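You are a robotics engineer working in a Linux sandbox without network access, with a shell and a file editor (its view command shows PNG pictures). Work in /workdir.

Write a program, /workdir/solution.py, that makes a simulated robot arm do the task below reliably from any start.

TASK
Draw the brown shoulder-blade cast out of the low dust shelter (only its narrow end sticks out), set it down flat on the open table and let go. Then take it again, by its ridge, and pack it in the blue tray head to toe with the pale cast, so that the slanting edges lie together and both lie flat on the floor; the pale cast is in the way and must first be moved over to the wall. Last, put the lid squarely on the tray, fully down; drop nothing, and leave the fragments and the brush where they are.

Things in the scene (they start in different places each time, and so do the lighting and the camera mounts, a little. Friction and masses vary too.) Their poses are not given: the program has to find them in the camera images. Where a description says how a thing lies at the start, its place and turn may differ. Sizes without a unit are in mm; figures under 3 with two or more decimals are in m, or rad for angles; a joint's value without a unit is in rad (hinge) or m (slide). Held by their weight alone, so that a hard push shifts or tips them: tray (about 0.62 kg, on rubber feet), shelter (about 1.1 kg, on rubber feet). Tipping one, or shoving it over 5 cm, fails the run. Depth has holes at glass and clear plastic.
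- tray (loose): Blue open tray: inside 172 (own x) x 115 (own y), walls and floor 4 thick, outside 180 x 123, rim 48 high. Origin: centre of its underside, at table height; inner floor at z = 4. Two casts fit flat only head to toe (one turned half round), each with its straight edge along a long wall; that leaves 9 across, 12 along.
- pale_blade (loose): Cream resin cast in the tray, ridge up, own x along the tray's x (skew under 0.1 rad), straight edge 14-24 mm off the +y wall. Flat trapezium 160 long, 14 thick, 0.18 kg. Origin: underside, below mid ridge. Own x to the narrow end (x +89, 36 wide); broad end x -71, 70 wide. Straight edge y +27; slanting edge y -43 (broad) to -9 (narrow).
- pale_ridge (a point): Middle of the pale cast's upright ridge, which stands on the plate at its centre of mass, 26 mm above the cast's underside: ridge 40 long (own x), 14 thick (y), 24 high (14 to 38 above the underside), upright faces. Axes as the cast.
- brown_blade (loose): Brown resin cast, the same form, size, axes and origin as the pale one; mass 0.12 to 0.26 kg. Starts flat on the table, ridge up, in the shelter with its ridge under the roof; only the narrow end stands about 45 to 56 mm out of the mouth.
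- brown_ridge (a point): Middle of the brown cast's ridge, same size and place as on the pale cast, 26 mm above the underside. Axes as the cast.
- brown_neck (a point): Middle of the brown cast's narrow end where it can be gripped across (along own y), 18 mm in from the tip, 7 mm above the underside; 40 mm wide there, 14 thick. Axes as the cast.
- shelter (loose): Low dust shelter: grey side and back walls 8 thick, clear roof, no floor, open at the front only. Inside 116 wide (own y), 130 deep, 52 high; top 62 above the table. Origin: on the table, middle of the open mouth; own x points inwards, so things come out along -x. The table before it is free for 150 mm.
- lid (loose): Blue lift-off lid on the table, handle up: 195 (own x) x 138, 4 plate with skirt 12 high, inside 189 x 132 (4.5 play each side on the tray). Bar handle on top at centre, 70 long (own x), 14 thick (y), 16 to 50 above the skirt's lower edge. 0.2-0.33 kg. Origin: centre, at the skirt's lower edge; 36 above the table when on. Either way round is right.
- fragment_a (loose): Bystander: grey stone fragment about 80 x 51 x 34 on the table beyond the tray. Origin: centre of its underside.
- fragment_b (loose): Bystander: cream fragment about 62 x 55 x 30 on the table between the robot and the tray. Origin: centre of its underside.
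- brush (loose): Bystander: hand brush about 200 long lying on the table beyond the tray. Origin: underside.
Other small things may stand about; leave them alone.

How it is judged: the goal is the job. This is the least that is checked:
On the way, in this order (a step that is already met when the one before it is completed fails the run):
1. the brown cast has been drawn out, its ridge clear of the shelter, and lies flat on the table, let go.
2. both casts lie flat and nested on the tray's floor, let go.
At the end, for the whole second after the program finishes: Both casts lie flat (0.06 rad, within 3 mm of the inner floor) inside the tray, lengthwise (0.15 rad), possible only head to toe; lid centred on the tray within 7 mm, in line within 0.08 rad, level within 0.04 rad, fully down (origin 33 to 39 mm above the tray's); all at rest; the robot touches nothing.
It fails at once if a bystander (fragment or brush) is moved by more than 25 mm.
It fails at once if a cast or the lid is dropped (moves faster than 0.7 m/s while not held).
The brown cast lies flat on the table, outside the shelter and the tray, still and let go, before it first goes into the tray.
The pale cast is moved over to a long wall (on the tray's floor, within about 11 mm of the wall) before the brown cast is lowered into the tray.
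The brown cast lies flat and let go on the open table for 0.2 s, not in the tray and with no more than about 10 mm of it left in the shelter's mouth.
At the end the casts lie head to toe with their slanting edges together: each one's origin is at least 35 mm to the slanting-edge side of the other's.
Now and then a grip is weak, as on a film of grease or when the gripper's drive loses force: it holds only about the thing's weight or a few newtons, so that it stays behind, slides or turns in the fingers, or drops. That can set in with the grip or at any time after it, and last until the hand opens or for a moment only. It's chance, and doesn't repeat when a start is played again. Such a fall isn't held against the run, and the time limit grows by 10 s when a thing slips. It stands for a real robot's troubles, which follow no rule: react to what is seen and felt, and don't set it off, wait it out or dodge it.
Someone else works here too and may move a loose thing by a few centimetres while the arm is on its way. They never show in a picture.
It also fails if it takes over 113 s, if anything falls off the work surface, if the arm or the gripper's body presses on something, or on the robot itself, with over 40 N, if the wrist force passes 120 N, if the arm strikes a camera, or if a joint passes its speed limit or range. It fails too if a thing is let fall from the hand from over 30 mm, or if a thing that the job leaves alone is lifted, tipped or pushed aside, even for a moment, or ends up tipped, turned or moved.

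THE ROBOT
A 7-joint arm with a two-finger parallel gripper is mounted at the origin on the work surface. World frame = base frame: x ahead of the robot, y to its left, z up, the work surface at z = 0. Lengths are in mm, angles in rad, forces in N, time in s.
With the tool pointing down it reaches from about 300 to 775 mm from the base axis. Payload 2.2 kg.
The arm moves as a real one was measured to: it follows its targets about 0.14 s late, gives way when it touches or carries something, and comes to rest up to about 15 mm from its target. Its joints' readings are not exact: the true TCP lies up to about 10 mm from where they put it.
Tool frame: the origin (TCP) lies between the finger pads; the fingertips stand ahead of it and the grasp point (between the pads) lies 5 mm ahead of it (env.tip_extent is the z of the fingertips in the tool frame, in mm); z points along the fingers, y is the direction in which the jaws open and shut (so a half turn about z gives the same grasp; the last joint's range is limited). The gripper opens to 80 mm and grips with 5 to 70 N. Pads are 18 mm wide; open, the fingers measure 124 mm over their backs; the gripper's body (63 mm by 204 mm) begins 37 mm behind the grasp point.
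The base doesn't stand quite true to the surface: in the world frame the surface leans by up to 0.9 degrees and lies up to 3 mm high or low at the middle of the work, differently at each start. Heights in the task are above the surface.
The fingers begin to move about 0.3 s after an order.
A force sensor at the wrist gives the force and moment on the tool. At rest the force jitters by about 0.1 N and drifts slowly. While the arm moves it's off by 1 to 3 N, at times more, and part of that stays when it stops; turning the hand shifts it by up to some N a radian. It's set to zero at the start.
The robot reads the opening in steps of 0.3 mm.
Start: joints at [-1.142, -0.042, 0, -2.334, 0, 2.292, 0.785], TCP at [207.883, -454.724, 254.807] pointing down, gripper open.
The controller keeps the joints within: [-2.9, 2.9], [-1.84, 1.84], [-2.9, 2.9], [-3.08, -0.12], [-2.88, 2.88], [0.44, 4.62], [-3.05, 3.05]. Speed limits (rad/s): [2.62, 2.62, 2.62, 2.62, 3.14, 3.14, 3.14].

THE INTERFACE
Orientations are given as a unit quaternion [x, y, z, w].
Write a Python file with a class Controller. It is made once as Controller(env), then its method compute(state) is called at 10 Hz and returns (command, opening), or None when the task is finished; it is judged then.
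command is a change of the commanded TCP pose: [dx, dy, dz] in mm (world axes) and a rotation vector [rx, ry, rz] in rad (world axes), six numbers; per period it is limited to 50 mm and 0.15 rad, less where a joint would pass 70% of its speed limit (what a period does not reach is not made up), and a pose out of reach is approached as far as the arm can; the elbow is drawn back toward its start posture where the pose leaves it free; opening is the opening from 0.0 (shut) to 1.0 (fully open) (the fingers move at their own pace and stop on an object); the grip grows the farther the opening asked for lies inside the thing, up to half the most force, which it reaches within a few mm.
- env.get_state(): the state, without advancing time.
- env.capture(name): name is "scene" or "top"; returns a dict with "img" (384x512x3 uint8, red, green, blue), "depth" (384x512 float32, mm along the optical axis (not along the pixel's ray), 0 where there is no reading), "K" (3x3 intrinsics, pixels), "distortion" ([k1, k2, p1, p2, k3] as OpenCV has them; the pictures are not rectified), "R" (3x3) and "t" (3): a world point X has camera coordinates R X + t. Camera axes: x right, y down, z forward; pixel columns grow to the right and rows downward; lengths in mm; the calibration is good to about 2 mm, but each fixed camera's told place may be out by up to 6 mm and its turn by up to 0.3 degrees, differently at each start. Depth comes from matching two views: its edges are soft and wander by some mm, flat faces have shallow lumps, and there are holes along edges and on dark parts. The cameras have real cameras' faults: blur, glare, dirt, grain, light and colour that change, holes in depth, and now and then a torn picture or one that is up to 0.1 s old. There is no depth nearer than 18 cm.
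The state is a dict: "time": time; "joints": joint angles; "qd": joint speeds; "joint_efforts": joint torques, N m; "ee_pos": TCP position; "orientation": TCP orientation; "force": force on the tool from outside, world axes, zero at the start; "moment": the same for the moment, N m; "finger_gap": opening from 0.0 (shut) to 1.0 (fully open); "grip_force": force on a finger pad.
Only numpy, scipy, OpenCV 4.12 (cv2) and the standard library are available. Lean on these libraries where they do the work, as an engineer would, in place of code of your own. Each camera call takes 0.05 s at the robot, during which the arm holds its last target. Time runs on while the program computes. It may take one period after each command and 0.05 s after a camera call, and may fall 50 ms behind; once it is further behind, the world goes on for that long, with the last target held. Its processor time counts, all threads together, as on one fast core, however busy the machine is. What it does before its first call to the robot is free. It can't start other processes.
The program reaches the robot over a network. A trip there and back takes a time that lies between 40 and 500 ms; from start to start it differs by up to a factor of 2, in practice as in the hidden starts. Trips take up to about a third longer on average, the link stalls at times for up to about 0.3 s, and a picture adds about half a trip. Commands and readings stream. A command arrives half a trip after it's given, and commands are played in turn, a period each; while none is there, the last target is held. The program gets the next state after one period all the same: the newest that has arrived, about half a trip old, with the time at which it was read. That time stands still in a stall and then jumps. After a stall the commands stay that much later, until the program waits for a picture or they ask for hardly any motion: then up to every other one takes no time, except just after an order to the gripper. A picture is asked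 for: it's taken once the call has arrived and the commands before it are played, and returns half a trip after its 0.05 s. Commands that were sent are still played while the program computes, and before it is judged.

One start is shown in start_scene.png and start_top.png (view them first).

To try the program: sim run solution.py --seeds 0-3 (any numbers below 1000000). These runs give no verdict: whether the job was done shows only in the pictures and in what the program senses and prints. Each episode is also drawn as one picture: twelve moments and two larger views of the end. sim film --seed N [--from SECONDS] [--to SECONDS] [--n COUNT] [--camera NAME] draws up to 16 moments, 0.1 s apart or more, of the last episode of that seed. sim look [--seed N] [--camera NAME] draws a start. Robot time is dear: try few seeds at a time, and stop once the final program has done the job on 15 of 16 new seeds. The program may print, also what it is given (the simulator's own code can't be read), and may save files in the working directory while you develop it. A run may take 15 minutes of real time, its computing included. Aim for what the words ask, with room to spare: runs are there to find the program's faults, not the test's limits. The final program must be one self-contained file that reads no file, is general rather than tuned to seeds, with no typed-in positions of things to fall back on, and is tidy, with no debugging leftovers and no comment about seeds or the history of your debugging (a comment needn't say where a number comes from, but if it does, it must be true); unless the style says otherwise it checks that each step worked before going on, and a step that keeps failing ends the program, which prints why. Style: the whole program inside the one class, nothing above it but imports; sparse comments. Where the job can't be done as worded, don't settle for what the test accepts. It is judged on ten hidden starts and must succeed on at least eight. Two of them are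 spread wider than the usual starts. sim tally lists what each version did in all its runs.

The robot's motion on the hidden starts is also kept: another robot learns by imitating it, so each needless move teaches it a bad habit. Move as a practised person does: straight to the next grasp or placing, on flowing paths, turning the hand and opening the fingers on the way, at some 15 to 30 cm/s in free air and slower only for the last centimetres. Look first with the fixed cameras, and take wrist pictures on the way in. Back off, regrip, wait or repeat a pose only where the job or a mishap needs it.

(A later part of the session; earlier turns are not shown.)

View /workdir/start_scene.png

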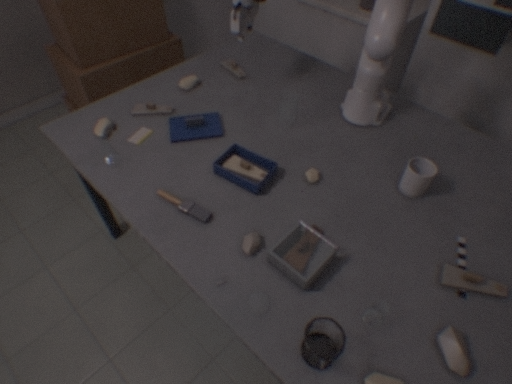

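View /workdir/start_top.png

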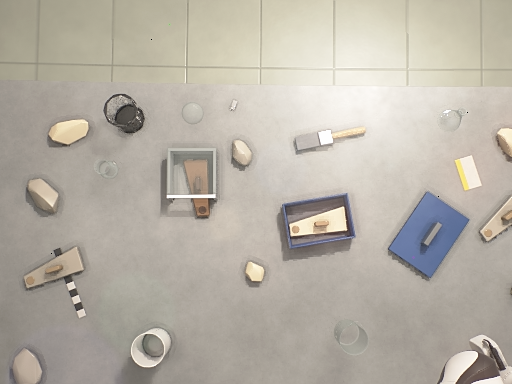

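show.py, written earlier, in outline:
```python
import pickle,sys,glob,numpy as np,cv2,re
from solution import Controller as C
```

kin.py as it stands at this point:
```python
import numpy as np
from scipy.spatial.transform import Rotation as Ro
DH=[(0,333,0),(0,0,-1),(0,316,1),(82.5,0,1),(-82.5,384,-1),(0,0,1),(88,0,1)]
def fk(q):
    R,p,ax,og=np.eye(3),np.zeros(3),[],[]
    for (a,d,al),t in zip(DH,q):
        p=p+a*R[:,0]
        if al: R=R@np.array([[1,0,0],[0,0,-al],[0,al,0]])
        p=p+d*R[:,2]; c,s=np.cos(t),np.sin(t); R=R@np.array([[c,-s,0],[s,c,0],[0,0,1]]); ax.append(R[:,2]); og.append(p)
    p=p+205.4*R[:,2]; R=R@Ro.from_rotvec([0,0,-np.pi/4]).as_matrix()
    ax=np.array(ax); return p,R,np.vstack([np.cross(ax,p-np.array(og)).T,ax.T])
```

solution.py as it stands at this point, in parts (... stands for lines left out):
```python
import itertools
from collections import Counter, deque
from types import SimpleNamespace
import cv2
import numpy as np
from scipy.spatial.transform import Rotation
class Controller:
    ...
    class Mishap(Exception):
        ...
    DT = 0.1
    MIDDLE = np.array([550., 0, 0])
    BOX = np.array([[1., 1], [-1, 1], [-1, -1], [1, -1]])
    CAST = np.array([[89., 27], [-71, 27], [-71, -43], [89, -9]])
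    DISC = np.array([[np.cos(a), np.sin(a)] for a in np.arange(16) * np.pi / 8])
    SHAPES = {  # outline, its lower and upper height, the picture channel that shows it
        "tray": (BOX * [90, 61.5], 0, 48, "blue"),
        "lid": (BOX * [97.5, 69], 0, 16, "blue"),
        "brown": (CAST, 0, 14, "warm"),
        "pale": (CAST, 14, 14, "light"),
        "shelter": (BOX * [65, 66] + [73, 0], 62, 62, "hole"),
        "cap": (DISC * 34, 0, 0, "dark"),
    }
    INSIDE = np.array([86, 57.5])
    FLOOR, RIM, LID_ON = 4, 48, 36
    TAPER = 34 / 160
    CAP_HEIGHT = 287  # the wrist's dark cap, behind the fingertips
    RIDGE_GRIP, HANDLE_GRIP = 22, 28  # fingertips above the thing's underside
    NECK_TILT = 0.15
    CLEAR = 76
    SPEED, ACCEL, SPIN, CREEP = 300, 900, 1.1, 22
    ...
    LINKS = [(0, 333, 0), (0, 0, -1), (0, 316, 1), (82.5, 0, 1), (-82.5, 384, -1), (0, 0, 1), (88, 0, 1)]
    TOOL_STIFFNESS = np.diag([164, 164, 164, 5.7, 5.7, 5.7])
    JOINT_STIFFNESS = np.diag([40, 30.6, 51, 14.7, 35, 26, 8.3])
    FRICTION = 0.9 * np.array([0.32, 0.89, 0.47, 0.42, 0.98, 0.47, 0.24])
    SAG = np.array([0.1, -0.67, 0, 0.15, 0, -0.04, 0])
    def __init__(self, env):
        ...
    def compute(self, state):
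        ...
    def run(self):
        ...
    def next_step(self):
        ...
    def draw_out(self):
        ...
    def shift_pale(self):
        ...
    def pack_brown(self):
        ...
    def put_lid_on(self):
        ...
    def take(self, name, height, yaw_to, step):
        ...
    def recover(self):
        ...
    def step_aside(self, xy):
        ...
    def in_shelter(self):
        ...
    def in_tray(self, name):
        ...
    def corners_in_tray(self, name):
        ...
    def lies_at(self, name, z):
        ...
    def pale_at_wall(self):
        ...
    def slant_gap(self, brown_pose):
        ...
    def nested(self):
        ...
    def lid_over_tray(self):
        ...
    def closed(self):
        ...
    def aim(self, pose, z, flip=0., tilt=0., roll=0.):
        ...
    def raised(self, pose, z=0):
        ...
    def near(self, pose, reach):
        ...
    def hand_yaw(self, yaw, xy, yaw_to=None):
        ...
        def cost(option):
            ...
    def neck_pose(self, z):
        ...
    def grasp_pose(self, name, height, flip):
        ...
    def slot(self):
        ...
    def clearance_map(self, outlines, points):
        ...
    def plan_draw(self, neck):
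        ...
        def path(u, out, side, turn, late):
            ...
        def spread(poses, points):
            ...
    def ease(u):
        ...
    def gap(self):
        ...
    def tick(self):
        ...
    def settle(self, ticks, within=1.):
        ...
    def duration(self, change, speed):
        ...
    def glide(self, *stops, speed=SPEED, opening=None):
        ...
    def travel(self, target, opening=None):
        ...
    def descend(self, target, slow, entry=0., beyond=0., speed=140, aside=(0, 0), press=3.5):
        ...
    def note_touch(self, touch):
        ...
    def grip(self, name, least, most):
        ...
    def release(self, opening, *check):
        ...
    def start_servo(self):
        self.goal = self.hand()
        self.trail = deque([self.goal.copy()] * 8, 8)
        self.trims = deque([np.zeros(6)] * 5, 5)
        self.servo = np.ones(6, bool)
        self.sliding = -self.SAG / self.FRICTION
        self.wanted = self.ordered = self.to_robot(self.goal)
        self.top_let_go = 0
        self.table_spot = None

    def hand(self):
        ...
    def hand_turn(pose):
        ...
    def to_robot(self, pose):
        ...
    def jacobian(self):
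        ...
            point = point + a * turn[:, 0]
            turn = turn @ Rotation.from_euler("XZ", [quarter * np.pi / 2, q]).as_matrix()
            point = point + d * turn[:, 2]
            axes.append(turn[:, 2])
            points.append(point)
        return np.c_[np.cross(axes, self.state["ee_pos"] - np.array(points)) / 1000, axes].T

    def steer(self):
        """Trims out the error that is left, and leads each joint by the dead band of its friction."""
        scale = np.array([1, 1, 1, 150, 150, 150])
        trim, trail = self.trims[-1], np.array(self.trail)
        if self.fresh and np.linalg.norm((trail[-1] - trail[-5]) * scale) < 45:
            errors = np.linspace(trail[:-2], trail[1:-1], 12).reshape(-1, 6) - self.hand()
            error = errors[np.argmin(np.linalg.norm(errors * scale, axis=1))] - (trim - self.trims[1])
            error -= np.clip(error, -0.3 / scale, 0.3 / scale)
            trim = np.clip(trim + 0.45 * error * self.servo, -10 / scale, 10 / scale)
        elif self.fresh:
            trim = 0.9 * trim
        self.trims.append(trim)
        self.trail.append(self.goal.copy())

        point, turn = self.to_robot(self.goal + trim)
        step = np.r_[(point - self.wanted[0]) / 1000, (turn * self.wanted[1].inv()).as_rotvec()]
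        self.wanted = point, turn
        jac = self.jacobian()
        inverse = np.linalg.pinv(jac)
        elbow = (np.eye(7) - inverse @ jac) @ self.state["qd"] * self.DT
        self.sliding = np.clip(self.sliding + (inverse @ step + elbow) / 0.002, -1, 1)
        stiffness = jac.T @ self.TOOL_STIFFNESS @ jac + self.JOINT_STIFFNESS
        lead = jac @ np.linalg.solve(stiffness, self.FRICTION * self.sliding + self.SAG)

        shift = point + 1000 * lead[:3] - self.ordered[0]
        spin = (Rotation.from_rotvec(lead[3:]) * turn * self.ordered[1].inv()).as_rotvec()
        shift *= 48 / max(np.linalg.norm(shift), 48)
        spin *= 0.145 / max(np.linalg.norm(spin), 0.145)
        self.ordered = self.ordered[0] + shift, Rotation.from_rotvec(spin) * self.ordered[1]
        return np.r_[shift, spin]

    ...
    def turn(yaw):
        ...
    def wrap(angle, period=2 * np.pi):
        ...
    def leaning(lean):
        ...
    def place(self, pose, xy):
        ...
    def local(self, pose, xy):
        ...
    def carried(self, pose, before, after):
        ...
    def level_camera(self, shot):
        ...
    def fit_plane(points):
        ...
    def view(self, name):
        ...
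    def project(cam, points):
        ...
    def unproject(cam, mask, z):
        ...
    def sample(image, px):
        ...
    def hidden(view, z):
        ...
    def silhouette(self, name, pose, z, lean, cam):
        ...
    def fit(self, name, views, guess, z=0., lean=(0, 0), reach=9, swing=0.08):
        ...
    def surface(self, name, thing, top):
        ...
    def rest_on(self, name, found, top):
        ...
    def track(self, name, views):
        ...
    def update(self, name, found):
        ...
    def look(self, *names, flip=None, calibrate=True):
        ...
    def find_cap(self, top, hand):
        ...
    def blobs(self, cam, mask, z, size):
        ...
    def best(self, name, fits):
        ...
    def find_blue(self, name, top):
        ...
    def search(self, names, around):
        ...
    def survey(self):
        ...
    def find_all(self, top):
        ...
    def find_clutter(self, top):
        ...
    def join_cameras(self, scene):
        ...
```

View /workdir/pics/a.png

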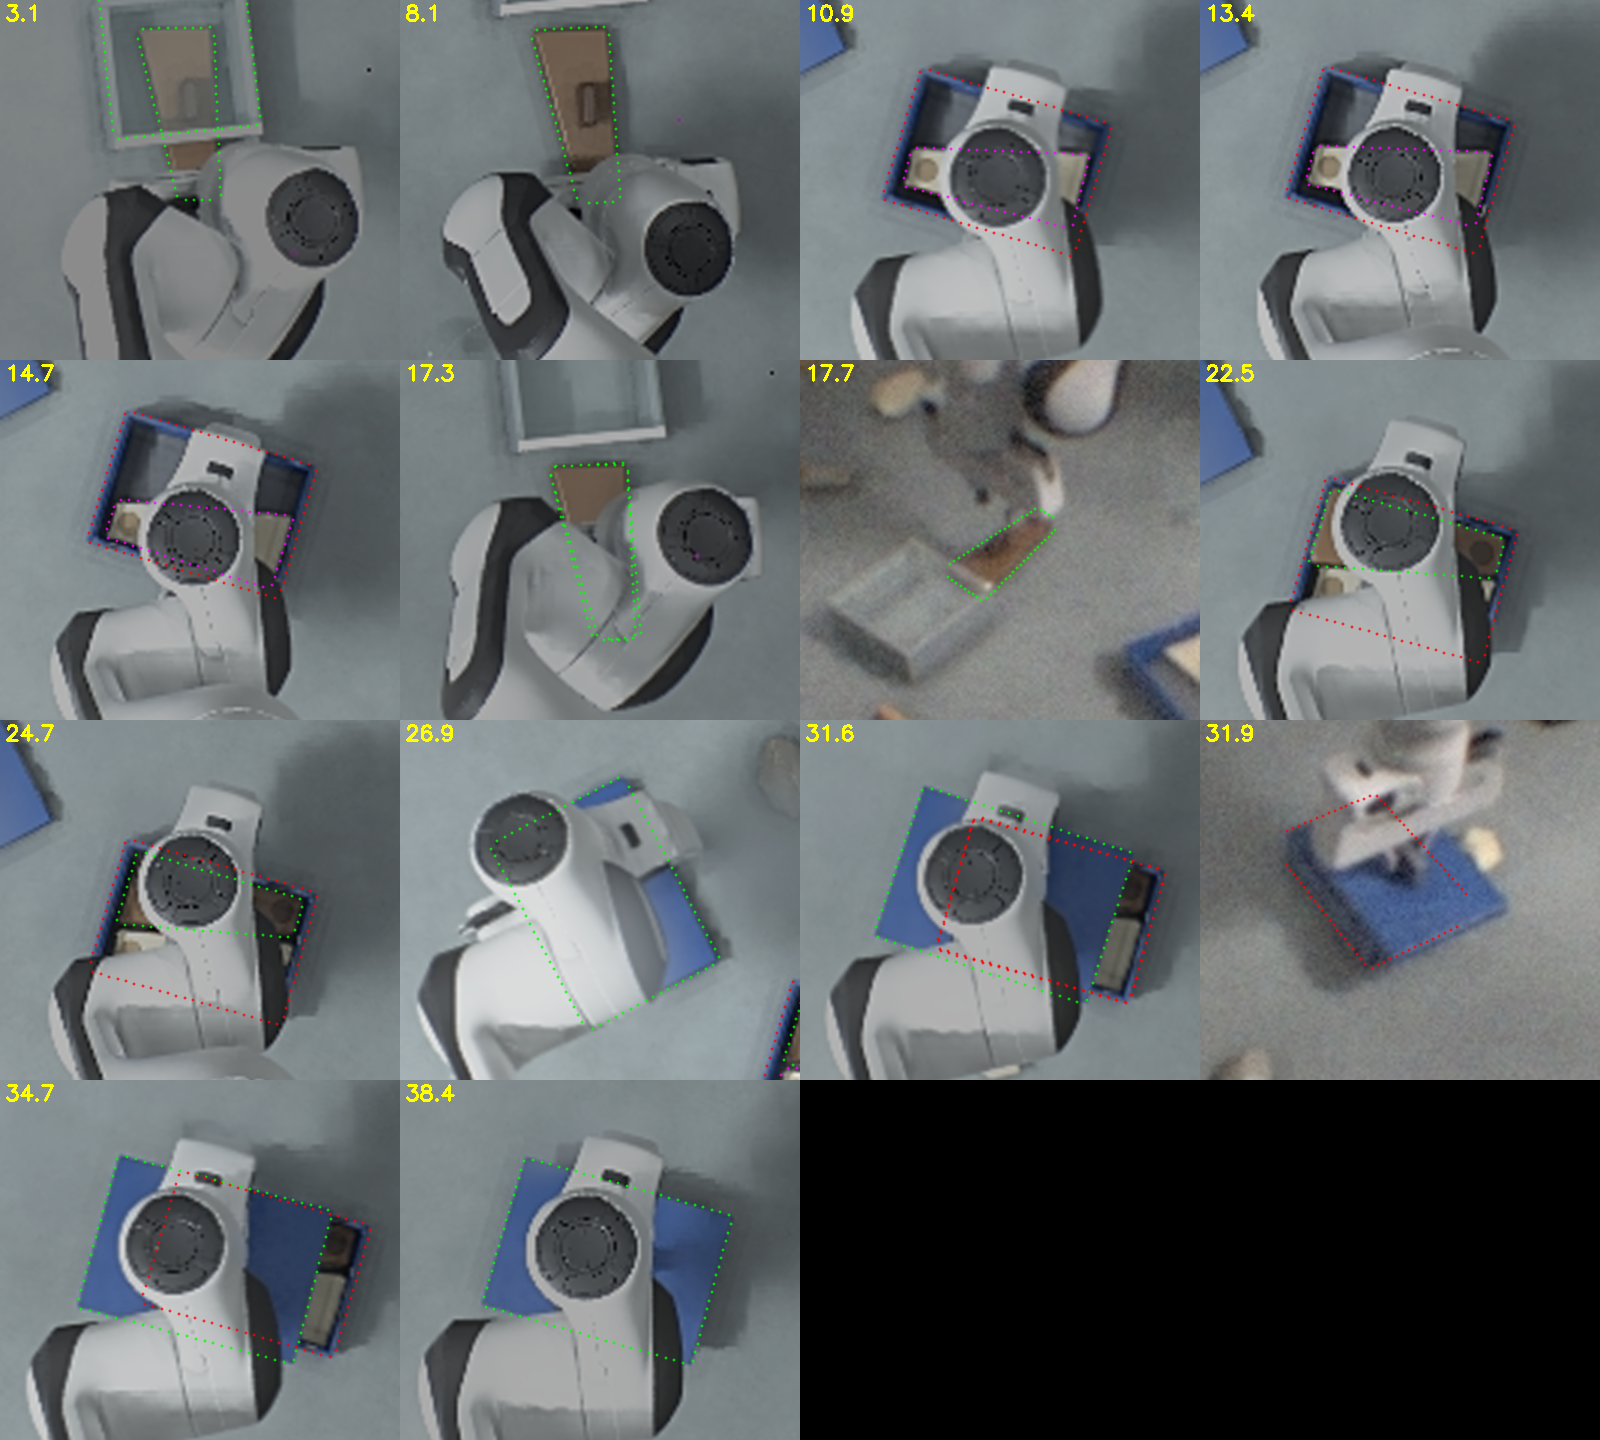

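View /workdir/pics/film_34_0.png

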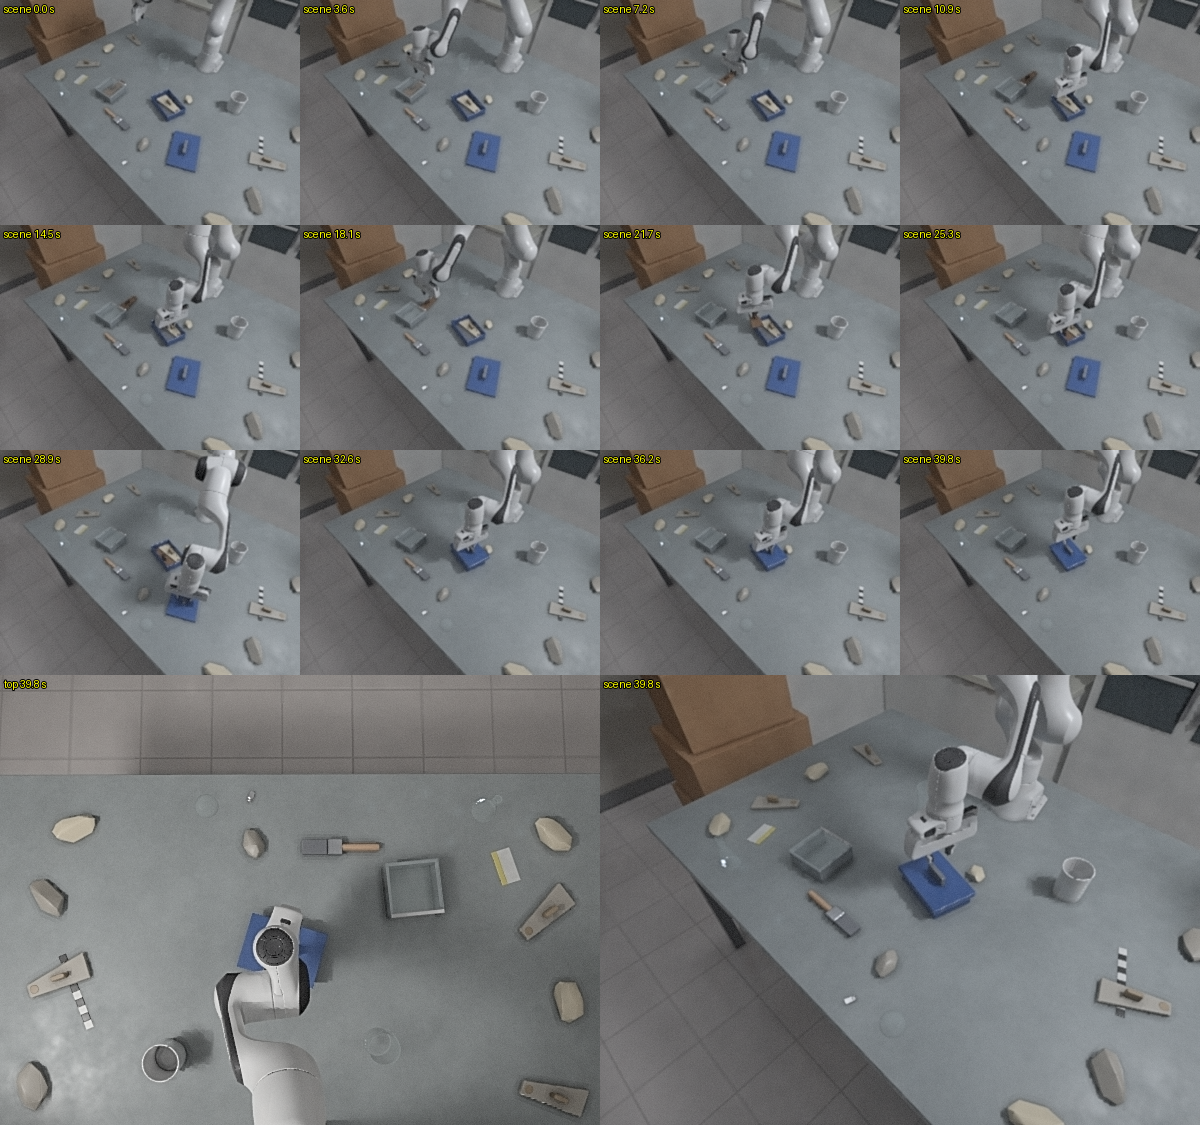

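```bash
cd /workdir; python3 - <<'E'
s=open('solution.py').read()
a=s.index("        scale = np.array([1, 1, 1, 150, 150, 150])"); b=s.index("        point, turn = self.to_robot(self.goal + trim)")
s=s[:a]+'''        trim = self.trims[-1] + self.correction() if self.fresh else self.trims[-1]
        self.trims.append(np.clip(trim, -8 / self.SCALE, 8 / self.SCALE))
        self.trail.append(self.goal.copy())

'''+s[b:].replace("self.goal + trim)","self.goal + self.trims[-1])",1)
s=s.replace('''    def steer(self):''','''    def correction(self):
        """Compares the hand with the goal of `lag` periods ago, on the axes that have come to rest."""
        trail = np.array(self.trail)[::-1]
        lags = np.arange(2, 10, 0.1)
        errors = np.array([np.interp(lags, np.arange(len(trail)) + 1, axis) for axis in trail.T]).T - self.hand()
        misfit = np.linalg.norm(errors * self.SCALE, axis=1)
        if misfit[[0, -1]].min() > misfit.min() + 12:
            self.lag += 0.3 * (lags[np.argmin(misfit)] - self.lag)
        back = int(self.lag + 1.5)
        moved = np.ptp(trail[:back + 1], axis=0) * self.SCALE
        if np.linalg.norm(moved) > 16 * back:
            return -0.15 * self.trims[-1]
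        still = np.repeat([np.hypot(*moved[:2]), moved[2], np.linalg.norm(moved[3:])], [2, 1, 3]) < 5
        error = errors[np.argmin(misfit + 100 * (abs(lags - self.lag) > 1))] - (self.trims[-1] - self.trims[-back])
        error -= np.clip(error, -0.3 / self.SCALE, 0.3 / self.SCALE)
        return 0.35 * error * still * self.servo

    def steer(self):''')
s=s.replace("deque([self.goal.copy()] * 8, 8)","deque([self.goal.copy()] * 12, 12)").replace("deque([np.zeros(6)] * 5, 5)","deque([np.zeros(6)] * 12, 12)\n        self.lag = 4.5")
s=s.replace("    DT = 0.1\n","    DT = 0.1\n    SCALE = np.array([1, 1, 1, 150, 150, 150])\n")
open('solution.py','w').write(s)
E
cat > exp_tail.py <<'E'

_D=Controller
class Controller(_D):
    def run(s):
        s.survey(); s.start_servo(); s.next_step=lambda: 1
        flip=yield from s.take('lid',s.HANDLE_GRIP,None,1)
        rng=np.random.default_rng(0); out=[]
        c=s.aim(np.array([560,0,np.pi/2]),130,flip); yield from s.travel(c); yield from s.settle(6)
        for k in range(36):
            d=rng.normal(size=6)*[9,9,9,.04,0,0]
            yield from s.glide(c+d,speed=60)
            for i in range(7): yield
            yield from s.look('lid',flip=flip); o=s.offset.copy(); s.find_cap(s.last,s.hand()); oc=s.offset.copy(); s.offset=o.copy()
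            out.append((len(s.log),o,oc,s.hand()-s.goal))
        pickle.dump(out,open(s.path+'x','wb'))
        l=s.things['lid']
    def view(s,n):
        s.last=super().view(n); return s.last
E
cat solution.py dbg_tail.py exp_tail.py > exp.py; sim run exp.py --seeds 5 | tee last.txt; cat > bl.py <<'E'
from show import *
from kin import fk
f=sorted(glob.glob('data/r*.pklx'))[-1]; out=pickle.load(open(f,'rb')); log,shots,msgs,cams=load(f[:-1])
Q=np.array([l[0]['joints'] for l in log])
S=np.zeros_like(Q)
for i in range(1,len(Q)): S[i]=np.clip(S[i-1]+(Q[i]-Q[i-1])/.002,-1,1)
for i,o,oc,e in out: print(o*[1,1,1,1e3],oc[:2],S[min(i,len(S)-1)],'err',e*[1,1,1,1e3,1e3,1e3])
print(np.std([o[1] for o in out],0)*[1,1,1,1e3],np.std([o[2] for o in out],0),np.std([o[3] for o in out],0)*[1,1,1,1e3,1e3,1e3])
E
python3 bl.py
```

```text
seed 5: ran (68.51 s, 0.31 s of it while the program computed)
  peaks (forces smoothed over 0.04 s; joint_speed as a share of its limit): {'wrist_N': 3.41, 'joint_speed': 0.27}
  printed:
    /workdir/data/r1799214864888546069.pkl
seed 5 drawn, picture: /workdir/pics/film_35_5.png
1 run
[ 2.4  2.5 -0.2 18. ] [-0.1  4.2] [ 1. -1. -1. -1.  1. -1. -1.] err [-0.1 -0.5 -0.   2.1 -2.5 -1.5]
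[ 2.6  3.5 -0.2 10. ] [-0.4  5. ] [ 1.  1. -1.  1.  1.  1.  1.] err [ 0.  -0.6  0.5  2.4  1.  -1.9]
[ 2.6  2.2 -0.2 14. ] [-0.1  4. ] [ 1. -1. -1. -1.  1.  1. -1.] err [ 0.4  0.3  0.4 -0.6 -1.8  0.7]
[ 2.9  2.7 -0.2 10. ] [-0.1  4.2] [ 1.  1. -1.  1.  1. -1. -1.] err [-0.2 -0.1  0.  -2.7 -1.1 -0.3]
[ 2.9  2.7 -0.2 10. ] [-0.1  4.5] [ 1.  1. -1.  1.  1.  1.  1.] err [ 0.7  0.4  0.1 -0.6  1.3 -1.3]
[ 2.6  2.5 -0.2  6. ] [-0.4  4.2] [ 0.4 -1.  -1.  -1.   1.   1.  -1. ] err [ 0.6  0.1 -0.6 -2.3 -1.2  0.8]
[ 2.9  2.7 -0.2 14. ] [-0.1  4. ] [ 0.4 -1.  -1.   1.   1.  -1.  -1. ] err [-0.2 -0.6  1.2 -0.5 -1.5 -2.1]
[ 2.6  3.5 -0.2 10. ] [-0.1  4.2] [ 1.  1. -1.  1.  1. -1.  1.] err [-0.2 -0.4 -0.4  0.5 -0.7  1. ]
[ 2.6  3.  -0.2 10. ] [-0.1  4.2] [ 1.  1. -1.  1.  1. -1.  1.] err [-0.4  0.2 -0.   3.4 -0.6  1.2]
[ 2.9  2.7 -0.2 10. ] [-0.4  4.2] [-1. -1. -1. -1.  1.  1. -1.] err [ 0.5  0.7  0.1 -2.2 -2.5  0.7]
[ 2.6  3.2 -0.2 10. ] [-0.1  4.2] [-1. -1. -1.  1.  1. -1.  1.] err [ 0.1 -1.8  1.1 -2.1 -0.7 -2.3]
[ 2.4  3.  -0.2 10. ] [-0.6  4.5] [ 1.  1.  1.  1.  1. -1.  1.] err [-0.1  1.8 -0.3  0.9  0.5  1.1]
[ 2.9  3.2 -0.2 10. ] [-0.6  5. ] [-0.9 -1.   1.  -1.   1.  -0.9 -1. ] err [ 0.  -0.3 -0.6  3.6  0.7  1.5]
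[ 2.4  2.5 -0.2 18. ] [-0.4  4. ] [ 1.   1.   1.  -0.6  1.   1.   1. ] err [-0.8  1.8  0.2  0.6  2.7  0.6]
[ 2.6  2.5 -0.2 10. ] [-0.4  4.2] [-1.  -1.   0.7 -1.   0.1  1.  -1. ] err [ 0.6 -0.8 -0.2 -2.6  1.  -1.8]
[ 1.6  2.7 -0.2  6. ] [-0.4  4.2] [1.  1.  0.7 1.  0.1 1.  1. ] err [ 0.  -0.7  0.7  1.5  1.5 -4.4]
[ 2.9  2.7 -0.2 10. ] [-0.1  4.2] [-0.4  1.  -1.   1.   0.1  1.  -1. ] err [ 0.2 -0.3  0.2  3.1 -1.6 -0.5]
[ 2.9  2.7 -0.2 10. ] [-0.1  4.2] [-1.  -1.  -1.  -1.   0.1 -1.  -1. ] err [-0.5 -0.4 -0.9 -2.7 -2.6  3.3]
[ 2.9  2.2 -0.2 10. ] [-0.1  3.7] [ 1.  -1.   1.  -1.   0.1  1.  -1. ] err [ 0.3  0.9  0.1  1.4  1.1 -1.2]
[ 3.1  2.7 -0.2 10. ] [-0.1  4.5] [-1.   1.  -1.   1.   0.1 -1.  -1. ] err [-0.4 -0.6 -0.2 -0.6  0.9 -0.7]
[ 2.4  3.  -0.2 10. ] [-0.4  4.2] [ 1.   1.  -1.   1.   0.1  1.   1. ] err [ 1.1  0.4 -0.1  0.9  0.9 -2. ]
[ 2.6  2.5 -0.2 10. ] [-0.4  4. ] [-1.  -1.  -1.  -1.   0.1  1.  -1. ] err [ 0.3  0.5  0.1 -0.8 -0.   0.2]
[ 3.1  3.  -0.2 14. ] [-0.1  4.7] [ 0.4  1.   1.   1.  -1.  -1.  -1. ] err [-0.2 -0.   0.   0.3  2.6 -0.4]
[ 2.4  2.2 -0.2 14. ] [-0.4  4. ] [ 1.  -1.   0.9 -1.  -1.   1.   1. ] err [ 0.4  0.3 -0.2  1.6  1.1  0.2]
[ 3.1  2.7 -0.2 16. ] [0.1 4. ] [-1.  1. -1.  1. -1.  1. -1.] err [ 0.1 -0.2  0.7  2.9 -1.6 -3.1]
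[ 2.6  2.  -0.2 10. ] [-0.6  4.2] [ 1. -1. -1. -1. -1.  1.  1.] err [-0.2  0.6 -1.1  2.2 -1.7  1.3]
[ 2.9  2.7 -0.2 10. ] [0.1 4.2] [ 1.   1.  -1.   1.  -0.9 -0.   1. ] err [-0.3  0.5  0.3  3.3 -2.5  0.1]
[ 2.1  3.  -0.2 18. ] [-0.1  4.2] [-1.  -1.  -1.  -1.  -0.9  1.  -1. ] err [-1.4 -0.6 -1.2 -2.2 -2.2  2.8]
[ 2.9  2.7 -0.2 10. ] [-0.1  4.5] [ 1.   1.   0.9  1.  -0.9 -1.   1. ] err [-0.6 -0.1  0.3 -2.6 -0.6 -0.7]
[ 3.6  3.2 -0.2 10. ] [-0.4  4.7] [-1.   0.8  0.9 -1.  -0.9  1.  -1. ] err [ 1.4 -1.1  0.7 -2.4 -1.  -2.4]
[ 2.6  2.5 -0.2 10. ] [-0.1  4.2] [-1.  -1.  -1.  -1.  -0.7  1.   1. ] err [-2.   0.1  0.   2.3 -2.2  2.2]
[ 1.9  3.  -0.2 10. ] [-0.1  4. ] [-0.8 -0.2  0.9 -1.  -0.7  1.   1. ] err [-1.2 -0.2 -0.5 -5.3 -1.3  2.8]
[ 2.9  3.2 -0.2 10. ] [-0.1  4.5] [-1.   1.   1.   1.  -0.7 -0.4 -1. ] err [ 1.  -0.8 -0.8 -2.2 -0.4 -2. ]
[ 2.4  3.2 -0.2 10. ] [-0.1  4. ] [ 1.  -1.   1.  -1.  -0.7  1.   1. ] err [ 0.5  1.   0.   2.4 -0.7 -0.4]
[ 3.1  3.2 -0.2 10. ] [0.1 4.5] [-1.   1.  -0.7  1.   0.7 -1.   1. ] err [-0.6 -0.5 -0.2 -3.7 -1.4 -0.3]
[ 2.4  2.5 -0.2 10. ] [-0.4  3.7] [ 0.  1.  1. -1. -1.  1. -1.] err [ 0.8 -0.2 -1.1 -0.1  0.9  1.5]
[0.4 0.4 0.  2.8] [0.2 0.3 0.  0. ] [0.7 0.7 0.6 2.3 1.5 1.7]
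```

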